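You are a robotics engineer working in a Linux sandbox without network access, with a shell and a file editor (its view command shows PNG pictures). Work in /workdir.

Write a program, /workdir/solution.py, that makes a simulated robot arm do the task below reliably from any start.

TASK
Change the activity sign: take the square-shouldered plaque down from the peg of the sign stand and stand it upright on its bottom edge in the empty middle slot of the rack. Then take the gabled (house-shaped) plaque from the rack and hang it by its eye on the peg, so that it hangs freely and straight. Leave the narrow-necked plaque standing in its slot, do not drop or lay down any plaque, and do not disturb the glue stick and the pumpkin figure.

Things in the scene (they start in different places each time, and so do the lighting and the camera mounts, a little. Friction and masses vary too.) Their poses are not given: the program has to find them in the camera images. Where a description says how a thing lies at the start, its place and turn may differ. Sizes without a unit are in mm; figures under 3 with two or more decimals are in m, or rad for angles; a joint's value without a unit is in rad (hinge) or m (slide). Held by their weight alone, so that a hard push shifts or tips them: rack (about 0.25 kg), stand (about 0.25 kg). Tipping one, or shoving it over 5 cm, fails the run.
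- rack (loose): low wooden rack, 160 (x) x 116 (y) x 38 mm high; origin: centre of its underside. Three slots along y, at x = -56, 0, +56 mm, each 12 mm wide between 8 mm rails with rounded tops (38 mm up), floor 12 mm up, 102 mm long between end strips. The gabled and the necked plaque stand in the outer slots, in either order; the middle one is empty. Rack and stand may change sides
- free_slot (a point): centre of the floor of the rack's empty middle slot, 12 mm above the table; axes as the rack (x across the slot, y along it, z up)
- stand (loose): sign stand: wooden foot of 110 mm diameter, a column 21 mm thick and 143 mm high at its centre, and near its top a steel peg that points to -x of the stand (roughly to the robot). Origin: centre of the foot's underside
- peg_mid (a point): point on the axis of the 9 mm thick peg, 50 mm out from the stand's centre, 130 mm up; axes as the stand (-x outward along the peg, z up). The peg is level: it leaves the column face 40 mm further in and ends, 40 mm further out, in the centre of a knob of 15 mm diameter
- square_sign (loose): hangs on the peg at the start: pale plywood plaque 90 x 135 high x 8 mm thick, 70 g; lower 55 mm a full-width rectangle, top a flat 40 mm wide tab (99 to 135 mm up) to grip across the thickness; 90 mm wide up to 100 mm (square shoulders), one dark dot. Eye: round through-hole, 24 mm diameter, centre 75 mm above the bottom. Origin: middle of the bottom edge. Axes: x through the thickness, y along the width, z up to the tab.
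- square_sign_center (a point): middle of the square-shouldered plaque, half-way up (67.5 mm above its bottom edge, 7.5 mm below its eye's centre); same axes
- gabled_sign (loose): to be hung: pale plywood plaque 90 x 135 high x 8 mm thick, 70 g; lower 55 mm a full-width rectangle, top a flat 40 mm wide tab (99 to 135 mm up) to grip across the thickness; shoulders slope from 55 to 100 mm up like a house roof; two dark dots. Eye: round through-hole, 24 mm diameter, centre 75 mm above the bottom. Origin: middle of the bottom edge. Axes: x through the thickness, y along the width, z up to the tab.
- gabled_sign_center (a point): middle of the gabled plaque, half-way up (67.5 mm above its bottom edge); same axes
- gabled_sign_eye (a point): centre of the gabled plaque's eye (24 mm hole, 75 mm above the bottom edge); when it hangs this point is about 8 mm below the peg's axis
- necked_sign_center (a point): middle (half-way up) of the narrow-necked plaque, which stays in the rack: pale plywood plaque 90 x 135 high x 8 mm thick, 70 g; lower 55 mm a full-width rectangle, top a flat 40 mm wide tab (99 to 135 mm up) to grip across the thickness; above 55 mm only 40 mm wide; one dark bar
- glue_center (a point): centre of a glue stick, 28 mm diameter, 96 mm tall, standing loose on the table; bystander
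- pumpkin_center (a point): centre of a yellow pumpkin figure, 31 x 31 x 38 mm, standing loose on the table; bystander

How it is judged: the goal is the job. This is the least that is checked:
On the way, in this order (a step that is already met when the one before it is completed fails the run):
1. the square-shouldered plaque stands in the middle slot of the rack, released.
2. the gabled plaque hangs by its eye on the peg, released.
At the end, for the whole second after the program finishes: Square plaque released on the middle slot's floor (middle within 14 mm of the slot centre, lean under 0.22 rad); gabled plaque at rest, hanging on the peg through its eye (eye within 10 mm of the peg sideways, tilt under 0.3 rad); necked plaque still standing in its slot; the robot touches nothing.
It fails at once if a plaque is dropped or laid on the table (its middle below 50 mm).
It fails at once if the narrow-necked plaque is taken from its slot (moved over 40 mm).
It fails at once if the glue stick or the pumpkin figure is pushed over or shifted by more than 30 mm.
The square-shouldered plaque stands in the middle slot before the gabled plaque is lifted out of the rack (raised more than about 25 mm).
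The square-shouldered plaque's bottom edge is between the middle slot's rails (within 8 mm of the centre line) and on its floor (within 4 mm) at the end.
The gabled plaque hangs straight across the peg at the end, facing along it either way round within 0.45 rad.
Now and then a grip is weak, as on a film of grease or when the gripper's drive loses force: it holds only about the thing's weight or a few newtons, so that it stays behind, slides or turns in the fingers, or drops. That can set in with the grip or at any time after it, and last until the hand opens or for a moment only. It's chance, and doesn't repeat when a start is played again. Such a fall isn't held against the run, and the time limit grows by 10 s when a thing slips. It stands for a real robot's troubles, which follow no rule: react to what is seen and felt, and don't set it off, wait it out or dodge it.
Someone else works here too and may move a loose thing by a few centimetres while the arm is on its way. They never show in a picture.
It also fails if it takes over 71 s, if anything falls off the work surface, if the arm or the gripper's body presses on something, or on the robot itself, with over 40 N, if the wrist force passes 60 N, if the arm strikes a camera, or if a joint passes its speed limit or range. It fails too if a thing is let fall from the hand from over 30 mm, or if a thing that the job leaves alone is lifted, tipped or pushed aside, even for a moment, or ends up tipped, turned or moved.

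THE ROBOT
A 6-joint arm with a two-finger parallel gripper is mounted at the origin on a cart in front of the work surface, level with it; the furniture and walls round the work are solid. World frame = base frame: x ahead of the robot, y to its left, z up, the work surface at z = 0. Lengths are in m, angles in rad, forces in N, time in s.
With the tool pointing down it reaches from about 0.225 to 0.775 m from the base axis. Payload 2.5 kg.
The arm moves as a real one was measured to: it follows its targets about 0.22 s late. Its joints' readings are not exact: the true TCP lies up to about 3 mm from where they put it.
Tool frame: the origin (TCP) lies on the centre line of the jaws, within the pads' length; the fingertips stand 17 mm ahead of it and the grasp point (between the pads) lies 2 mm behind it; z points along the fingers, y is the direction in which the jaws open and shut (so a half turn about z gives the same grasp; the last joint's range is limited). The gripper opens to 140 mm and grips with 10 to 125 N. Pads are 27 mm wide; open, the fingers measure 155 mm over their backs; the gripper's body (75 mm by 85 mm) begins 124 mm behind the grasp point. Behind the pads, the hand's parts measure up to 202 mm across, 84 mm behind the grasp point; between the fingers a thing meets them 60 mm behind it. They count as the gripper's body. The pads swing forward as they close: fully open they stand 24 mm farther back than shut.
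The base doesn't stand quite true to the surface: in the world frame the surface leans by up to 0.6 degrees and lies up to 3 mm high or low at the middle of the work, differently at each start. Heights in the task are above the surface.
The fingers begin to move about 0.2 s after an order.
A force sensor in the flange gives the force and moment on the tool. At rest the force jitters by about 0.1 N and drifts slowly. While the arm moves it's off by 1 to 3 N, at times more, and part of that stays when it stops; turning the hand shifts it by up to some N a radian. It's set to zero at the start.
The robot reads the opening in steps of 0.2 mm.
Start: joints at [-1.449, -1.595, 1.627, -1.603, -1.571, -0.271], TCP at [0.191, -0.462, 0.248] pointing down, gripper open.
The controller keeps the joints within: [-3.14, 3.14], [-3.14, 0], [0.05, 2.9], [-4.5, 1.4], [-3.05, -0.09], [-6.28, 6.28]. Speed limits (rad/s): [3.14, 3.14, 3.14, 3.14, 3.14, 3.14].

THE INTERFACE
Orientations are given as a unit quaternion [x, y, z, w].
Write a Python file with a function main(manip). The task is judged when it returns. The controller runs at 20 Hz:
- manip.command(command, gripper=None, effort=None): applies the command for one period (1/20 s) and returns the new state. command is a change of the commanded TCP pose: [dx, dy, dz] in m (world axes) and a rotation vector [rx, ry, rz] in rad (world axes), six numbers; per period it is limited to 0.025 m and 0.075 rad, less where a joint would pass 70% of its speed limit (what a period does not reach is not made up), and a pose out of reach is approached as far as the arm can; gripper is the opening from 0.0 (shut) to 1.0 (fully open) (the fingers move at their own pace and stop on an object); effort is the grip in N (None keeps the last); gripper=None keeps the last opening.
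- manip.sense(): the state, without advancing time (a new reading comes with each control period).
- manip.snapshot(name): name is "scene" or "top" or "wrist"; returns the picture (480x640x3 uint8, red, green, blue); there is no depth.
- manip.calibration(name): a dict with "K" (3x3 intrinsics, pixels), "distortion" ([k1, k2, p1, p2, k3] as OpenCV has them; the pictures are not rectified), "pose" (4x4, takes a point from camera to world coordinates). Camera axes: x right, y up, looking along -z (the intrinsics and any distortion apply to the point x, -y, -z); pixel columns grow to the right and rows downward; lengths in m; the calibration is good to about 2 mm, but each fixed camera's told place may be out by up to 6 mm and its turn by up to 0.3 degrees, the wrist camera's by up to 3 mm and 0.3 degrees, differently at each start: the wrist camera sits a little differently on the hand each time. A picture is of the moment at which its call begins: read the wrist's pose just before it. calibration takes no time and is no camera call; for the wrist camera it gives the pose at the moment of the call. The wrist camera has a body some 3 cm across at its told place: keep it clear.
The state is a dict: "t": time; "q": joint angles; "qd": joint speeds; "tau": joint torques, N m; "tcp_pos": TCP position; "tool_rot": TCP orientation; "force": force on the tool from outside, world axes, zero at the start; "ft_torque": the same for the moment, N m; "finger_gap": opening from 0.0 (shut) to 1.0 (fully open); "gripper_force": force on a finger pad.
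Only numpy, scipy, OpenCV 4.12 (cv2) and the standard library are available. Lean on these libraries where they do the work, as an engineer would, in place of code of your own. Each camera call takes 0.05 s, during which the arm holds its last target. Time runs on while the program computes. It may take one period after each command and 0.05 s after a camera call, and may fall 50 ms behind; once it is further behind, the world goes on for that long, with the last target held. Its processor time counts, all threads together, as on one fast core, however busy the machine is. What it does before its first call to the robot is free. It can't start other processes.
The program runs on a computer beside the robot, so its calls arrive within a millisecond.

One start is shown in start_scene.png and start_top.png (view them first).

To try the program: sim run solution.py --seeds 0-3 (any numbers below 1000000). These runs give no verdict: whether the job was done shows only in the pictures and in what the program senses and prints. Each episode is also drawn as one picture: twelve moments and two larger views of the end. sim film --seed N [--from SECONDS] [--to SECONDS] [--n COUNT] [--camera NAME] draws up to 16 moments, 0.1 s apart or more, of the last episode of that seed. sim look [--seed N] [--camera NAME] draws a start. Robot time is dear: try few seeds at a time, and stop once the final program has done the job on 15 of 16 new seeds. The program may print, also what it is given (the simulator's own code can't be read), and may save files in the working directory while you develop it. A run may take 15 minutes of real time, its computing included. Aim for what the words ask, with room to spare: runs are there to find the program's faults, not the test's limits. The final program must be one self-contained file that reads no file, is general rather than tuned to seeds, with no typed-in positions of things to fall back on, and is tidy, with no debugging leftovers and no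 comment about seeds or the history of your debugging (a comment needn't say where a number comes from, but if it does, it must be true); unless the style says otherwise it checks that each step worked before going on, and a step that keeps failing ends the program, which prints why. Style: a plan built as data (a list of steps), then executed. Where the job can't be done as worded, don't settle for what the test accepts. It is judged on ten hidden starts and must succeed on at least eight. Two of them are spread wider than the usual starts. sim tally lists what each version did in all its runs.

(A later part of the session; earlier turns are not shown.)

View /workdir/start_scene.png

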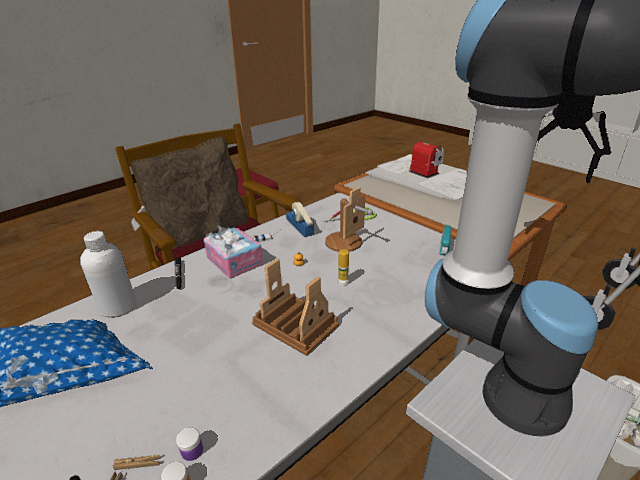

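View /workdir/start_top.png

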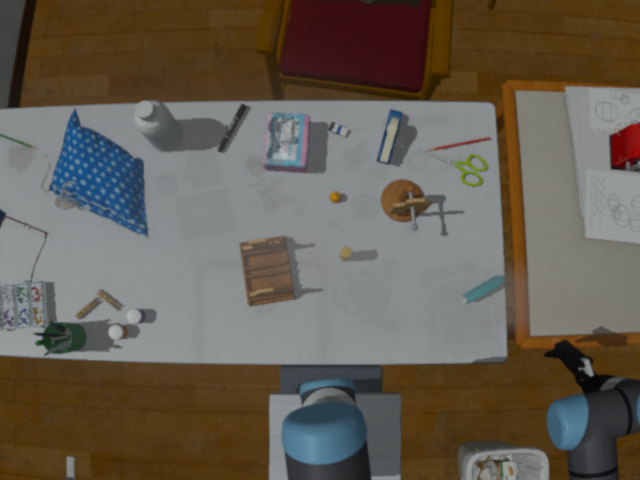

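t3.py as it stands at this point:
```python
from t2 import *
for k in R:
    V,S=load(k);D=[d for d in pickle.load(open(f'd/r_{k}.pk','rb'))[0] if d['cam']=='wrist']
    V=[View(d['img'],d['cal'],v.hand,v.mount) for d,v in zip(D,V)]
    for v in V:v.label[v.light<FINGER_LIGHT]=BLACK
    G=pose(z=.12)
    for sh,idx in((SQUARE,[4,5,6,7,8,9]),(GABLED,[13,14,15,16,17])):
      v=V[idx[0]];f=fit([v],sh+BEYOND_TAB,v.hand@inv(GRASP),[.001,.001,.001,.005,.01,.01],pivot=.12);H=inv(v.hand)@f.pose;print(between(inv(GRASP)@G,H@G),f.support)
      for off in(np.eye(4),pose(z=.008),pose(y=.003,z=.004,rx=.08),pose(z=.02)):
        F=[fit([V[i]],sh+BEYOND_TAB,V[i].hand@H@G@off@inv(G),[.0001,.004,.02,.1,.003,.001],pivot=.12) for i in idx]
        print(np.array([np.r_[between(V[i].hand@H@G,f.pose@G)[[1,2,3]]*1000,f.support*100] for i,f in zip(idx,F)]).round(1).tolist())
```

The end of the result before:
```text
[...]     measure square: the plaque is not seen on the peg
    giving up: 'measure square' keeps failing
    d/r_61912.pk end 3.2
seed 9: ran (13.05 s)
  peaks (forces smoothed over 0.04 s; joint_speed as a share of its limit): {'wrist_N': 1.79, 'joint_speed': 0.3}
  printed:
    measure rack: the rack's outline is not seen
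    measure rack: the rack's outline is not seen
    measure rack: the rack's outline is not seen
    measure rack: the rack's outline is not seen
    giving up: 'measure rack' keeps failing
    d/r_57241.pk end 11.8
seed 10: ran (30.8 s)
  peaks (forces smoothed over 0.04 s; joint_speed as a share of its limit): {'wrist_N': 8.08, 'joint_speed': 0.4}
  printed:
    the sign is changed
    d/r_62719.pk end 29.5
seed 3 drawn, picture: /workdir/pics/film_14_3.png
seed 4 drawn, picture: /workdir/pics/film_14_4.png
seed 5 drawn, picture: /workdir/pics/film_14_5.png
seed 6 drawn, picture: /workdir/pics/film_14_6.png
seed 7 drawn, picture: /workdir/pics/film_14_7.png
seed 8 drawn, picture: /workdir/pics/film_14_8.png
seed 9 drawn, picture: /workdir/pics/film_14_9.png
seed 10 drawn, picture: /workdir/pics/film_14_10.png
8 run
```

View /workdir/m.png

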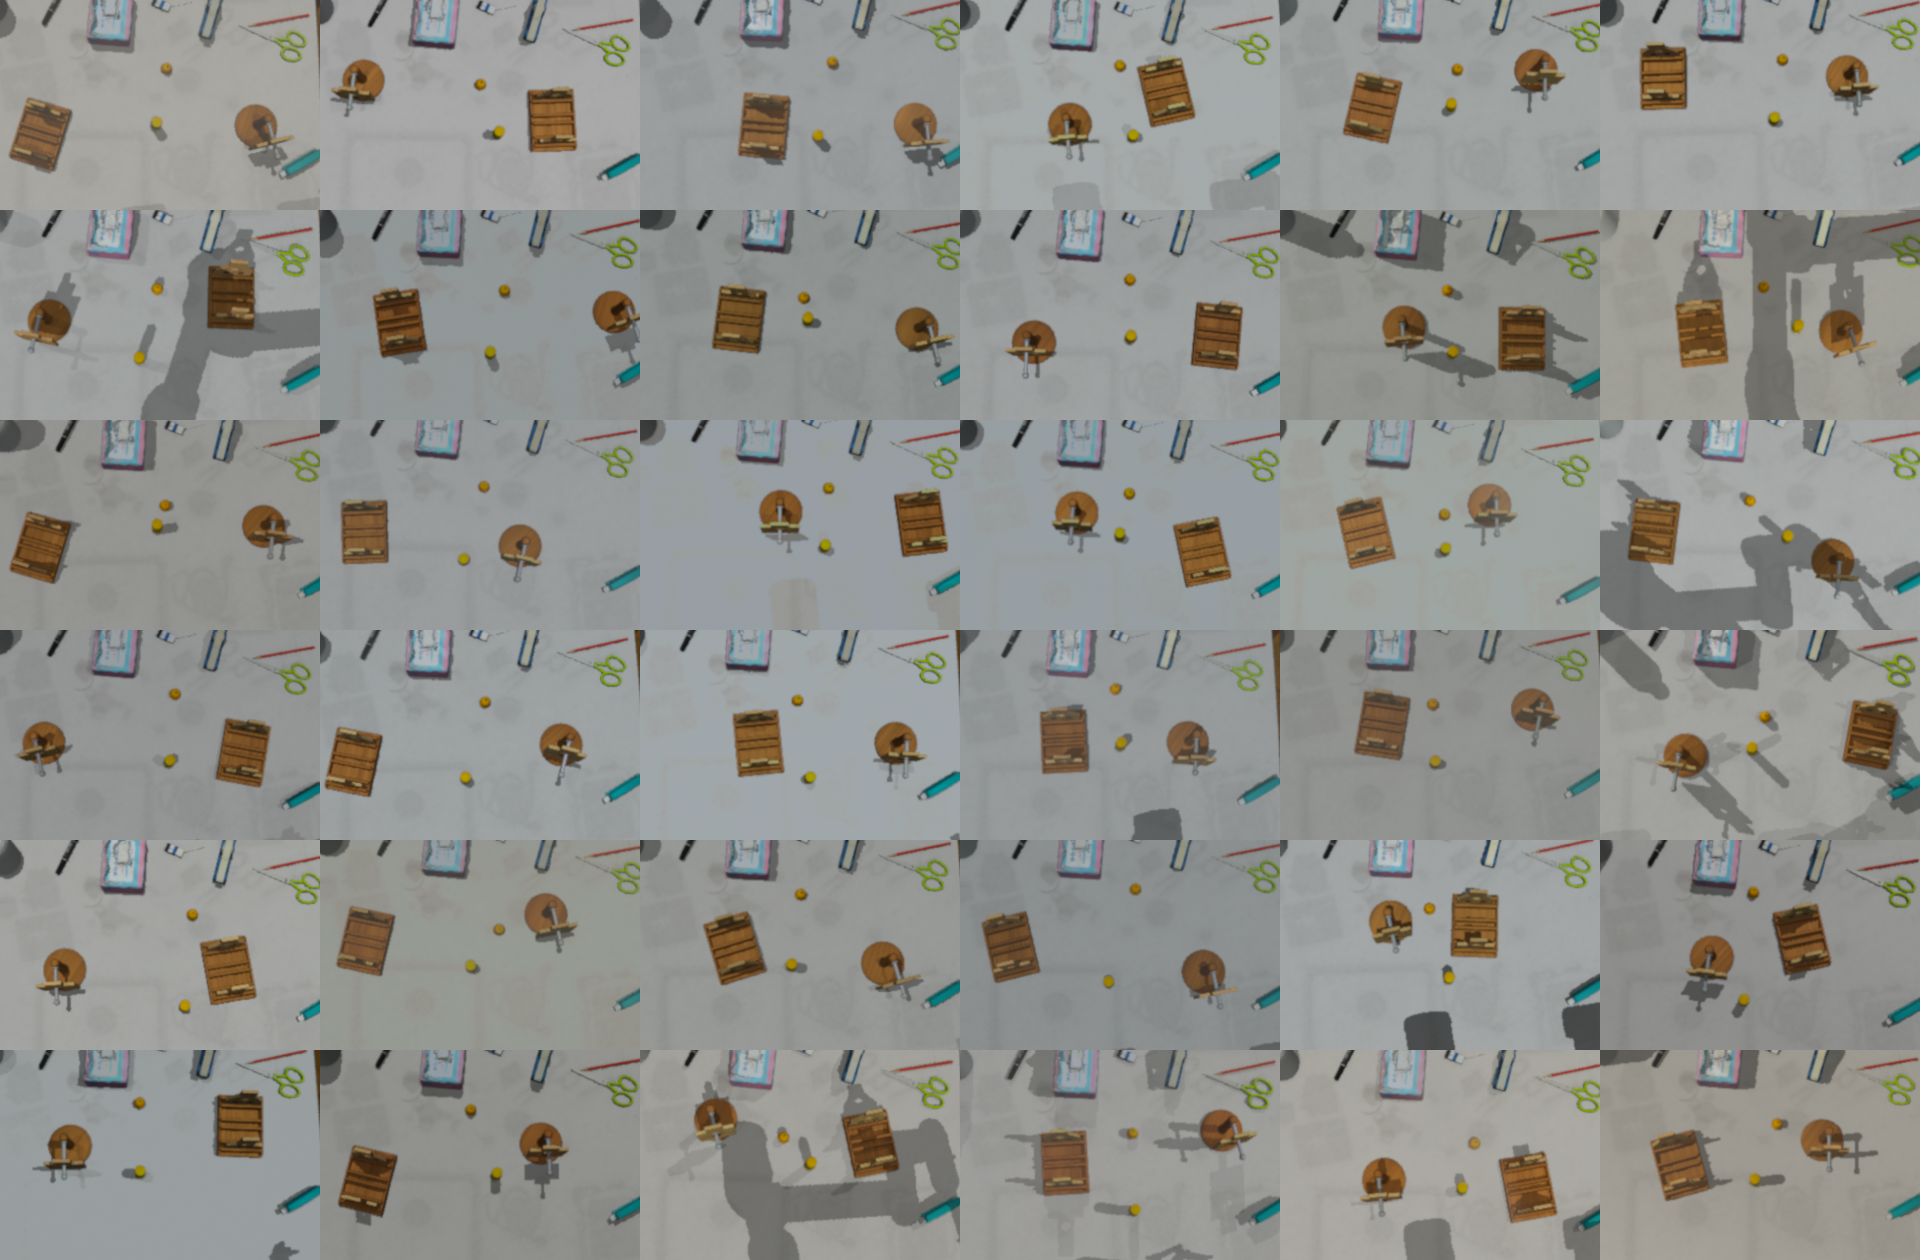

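```bash
cd /workdir; head -14 d/r_60498.txt; echo; cat d/r_51126.txt; echo; head -12 d/r_61912.txt; echo; sed -n 14,30p d/r_57241.txt
cat > lab.py <<'E'
import pickle,sys
from lib import *
ims=[]
for a in sys.argv[1:]:
    k,i=a.split(':');d=pickle.load(open(f'd/r_{k}.pk','rb'))[0][int(i)];v=View(d['img'],d['cal'],np.eye(4),np.eye(4))
    L=np.log(v.image+3);c=np.s_[110:350,20:480]
    lab=np.array([[200,200,200],[0,255,255],[0,50,200],[0,0,0],[255,0,0]],'u1')[v.label]
    ims.append(cv2.resize(np.hstack([d['img'][...,::-1][c],lab[c],cv2.cvtColor(np.clip((L[...,0]-L[...,1])*500+20,0,255).astype('u1'),8)[c]]),None,fx=1.4,fy=1.4,interpolation=0))
cv2.imwrite('m.png',np.vstack(ims))
E
python3 lab.py 60498:2 60498:3 51126:6 51126:7 61912:2 57241:-2
```

View /workdir/m.png

```text
== 0.0 find rack and stand
top [0.466 0.225 0.    0.    0.    0.   ] 0.825 [ 0.52  -0.141  0.     0.     0.    -0.1  ] 0.9003
== 0.0 measure square
tips [ 0.0006  0.0011  0.0006 -0.      0.     -0.    ] 0.9811
spot stand 0.5818
hanging 0.6476
confirm plaque [ 0.0025  0.0022  0.     -0.      0.0003 -0.0051] 0.433
!! measure square: the two pictures of the plaque disagree
== 5.0 measure square
tips [ 0.  0.  0. -0.  0. -0.] 0.9811
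spot stand 0.4736
hanging 0.6935
confirm plaque [-0.0009 -0.0003  0.     -0.     -0.0005  0.0055] 0.8319
stand [ 0.4673  0.229   0.0006  0.0091 -0.0006 -0.2716] eye [-0.0351 -0.0002  0.0002 -0.0017  0.0021  0.0025] 0.712 [-0.0022  0.0003  0.0022]

== 0.0 find rack and stand
top [ 0.556 -0.219  0.     0.     0.     0.   ] 0.7382 [ 0.559  0.204  0.     0.     0.    -0.1  ] 0.8756
== 0.0 measure square
tips [-0.0018  0.0012 -0.0023 -0.      0.     -0.    ] 0.9811
spot stand 0.5662
hanging 0.7755
confirm plaque [-0.0013 -0.0009  0.      0.0001 -0.0009  0.0039] 0.8376
stand [ 0.5576 -0.2144  0.0028  0.0036  0.0032 -0.1027] eye [-0.057  -0.0002  0.0003 -0.0026  0.0049  0.0056] 0.7653 [-0.0035  0.0011  0.0048]
== 3.0 grip square
confirm plaque [ 0.0002 -0.0004 -0.      0.      0.0002  0.    ] 0.9318
gripped [ 0.0004 -0.0004 -0.0003 -0.0008  0.0001 -0.0112] 0.6667 0.006665 36.86
== 4.6 draw square to knob
grip [ 0.029  -4.4967 -0.5084] 0.6633
!! the plaque has slipped in the fingers
!! draw square to knob: the grip does not hold
== 6.6 measure square
spot stand 0.4967
hanging 0.7193
confirm plaque [-0.0008  0.0002  0.     -0.     -0.0004  0.0044] 0.8509
stand [ 0.5576 -0.2144  0.0027  0.0032  0.0039 -0.1005] eye [-0.0571 -0.0002  0.0003 -0.0013  0.0042 -0.0019] 0.7304 [-0.  0.  0.]
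== 9.1 grip square
confirm plaque [ 0.0001 -0.0002 -0.0001 -0.      0.0002  0.0027] 0.9205
gripped [ 0.0003 -0.0002 -0.0003 -0.0004  0.0007 -0.01  ] 0.6701 0.006665 36.85
== 10.6 draw square to knob
grip [ 0.0724 -0.3112 -0.3701] 0.6562
grip [ 0.0739 -0.2107 -0.2705] 0.7053
== 11.8 take square off peg
== 12.6 measure rack
grip [ 0.766  -5.6107  3.0694] 0.6915
!! the plaque has slipped in the fingers
spot rack 0.7411 0.7175 [-0.0017  0.0011  0.003   0.0017  0.0002  0.0298]
lead 397.5
grip [ 0.3987 -5.1449  5.6121] 0.6087
confirm rack [-0.0002 -0.0005  0.0001  0.0001  0.     -0.0007] 0.7793
== 16.8 seat square
grip [-0.3631 -0.9482  0.1599] 0.587
confirm rack [ 0.0004 -0.0008  0.      0.0002  0.      0.0025] 0.8288
grip [ 0.0777  0.2667 -0.8581] 0.5889
floor False -0.004747
!! seat square: the slot's floor was not reached
== 21.2 measure rack
grip [ 0.0145  3.2412 -3.5952] 0.5684
spot rack 0.7629 0.7148 [-0.0005  0.0011 -0.0001  0.0001  0.     -0.0029]
lead 375.5
grip [ 0.193  -2.9814  3.5712] 0.6237
confirm rack [ 0.0001 -0.0006  0.      0.0001  0.      0.0002] 0.7857
== 24.6 seat square
grip [-0.2718 -0.417   2.851 ] 0.5914
confirm rack [ 0.0005 -0.0007  0.0001  0.0001  0.      0.0031] 0.8333
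grip [ 0.1233  0.4964 -2.0866] 0.6
floor False -0.004521
!! seat square: the slot's floor was not reached
== 29.1 measure rack
grip [-0.0127  4.3537 -5.5057] 0.5484
spot rack 0.7597 0.711 [-0.0005  0.001  -0.      0.0001  0.     -0.0021]
lead 376.5
grip [ 0.1756 -4.5026  6.0841] 0.6022
confirm rack [ 0.     -0.0006  0.      0.0001  0.     -0.0002] 0.7793
== 32.5 seat square
grip [-0.1992  0.7059 -2.443 ] 0.6344
confirm rack [ 0.0004 -0.0008  0.      0.0002  0.      0.0031] 0.8333
grip [ 0.0853  0.6603 -1.3299] 0.587
floor False -0.004354
!! seat square: the slot's floor was not reached
== 37.0 measure rack
grip [-0.0469  2.5356 -1.9645] 0.5263
spot rack 0.7598 0.7159 [-0.0004  0.0009 -0.0001  0.      0.     -0.0025]
lead 406.5
grip [ 0.3415 -3.4238  1.1662] 0.6413
confirm rack [-0.     -0.0005 -0.      0.0001  0.     -0.0007] 0.7857
== 40.4 seat square
grip [-0.3766 -1.1438  3.3629] 0.6237
confirm rack [ 0.0005 -0.0007  0.      0.0001  0.     -0.0005] 0.8333
grip [-0.0103  1.1332 -0.3291] 0.5978
floor False -0.003884
== 44.9 release square
== 46.1 check square
spot rack 0.5711 0.8093 [-0.0002  0.0001  0.0001  0.0001  0.      0.0032]
standing [-0.0003 -0.0003 -0.     -0.0007  0.0044  0.0038] 0.8406
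== 46.6 measure gabled
spot rack 0.5448 0.7116 [ 0.0002 -0.0002  0.0002  0.0001  0.     -0.0031]
standing [-0.0003 -0.0014 -0.     -0.001   0.0039  0.0012] 0.9643
== 47.6 grip gabled
confirm plaque [ 0.0003 -0.0002 -0.     -0.0001  0.0002  0.0027] 1
gripped [ 0.0003 -0.0006 -0.     -0.0021  0.0021 -0.0053] 0.7419 0.006665 35.84
== 49.1 lift gabled
grip [-0.0008  0.0111 -2.1268] 0.7312
== 49.8 face peg
grip [ 0.1253 -0.0057 -3.8561] 0.7447
spot stand 0.7563
bare stand [-0.0002  0.0002 -0.0001  0.0002 -0.0001  0.0007] 0.855
grip [ 0.0201  0.0503 -2.0924] 0.7312
confirm stand [ 0.0005 -0.0004 -0.0001  0.0003  0.0003 -0.0006] 0.8224
== 54.2 thread gabled
grip [ 0.0033 -0.0106 -3.7463] 0.7363
confirm stand [-0.0001  0.      0.0001  0.      0.0002 -0.0011] 0.8712
== 55.5 lower gabled
grip [ 0.0092 -0.0131 -3.065 ] 0.734
confirm stand [-0.0001 -0.0001 -0.     -0.0001  0.0001 -0.0045] 0.7934
grip [ 0.0525  0.1418 -1.974 ] 0.7283
peg True 4.376e-05
== 57.5 release gabled
== 58.8 check gabled
spot stand 0.5141
hanging 0.8621
final [-0.0501  0.0003 -0.0002 -0.0194  0.0094 -0.0058]
!! the sign is changed
!! d/r_51126.pk end 60.1
== 0.0 find rack and stand
top [ 0.523 -0.303  0.     0.     0.     0.   ] 0.8072 [0.454 0.207 0.    0.    0.    0.2  ] 0.8768
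== 0.0 measure square
tips [-0.0023 -0.0004 -0.0012 -0.     -0.     -0.    ] 1
spot stand 0.6456
hanging 0
!! measure square: the plaque is not seen on the peg
== 1.6 measure square
tips [ 0.     -0.     -0.0002 -0.      0.     -0.    ] 1
spot stand 0.6422
hanging 0
!! measure square: the plaque is not seen on the peg

grip [ 0.052 -0.334  0.244] 0.76
== 7.7 take square off peg
== 8.5 measure rack
grip [ 0.3288 -0.0685 -3.7844] 0.699
spot rack 0.5705 0.1736 [-0.0059 -0.0006 -0.0008  0.0006  0.0002 -0.0279]
!! measure rack: the rack's outline is not seen
== 11.1 measure rack
grip [ 0.2589 -0.1199 -2.7816] 0.703
spot rack 0.571 0.1241 [-0.006  -0.0005 -0.0008  0.0004 -0.     -0.0282]
!! measure rack: the rack's outline is not seen
== 11.2 measure rack
grip [ 0.3292 -0.0255 -4.465 ] 0.699
spot rack 0.5703 0.1547 [-0.0061 -0.0006 -0.0007  0.0005  0.0001 -0.0301]
!! measure rack: the rack's outline is not seen
== 11.4 measure rack
grip [ 0.2644 -0.2282  5.5447] 0.6863
spot rack 0.5699 0.1585 [-0.006  -0.0005 -0.0007  0.0006  0.0002 -0.0283]
```

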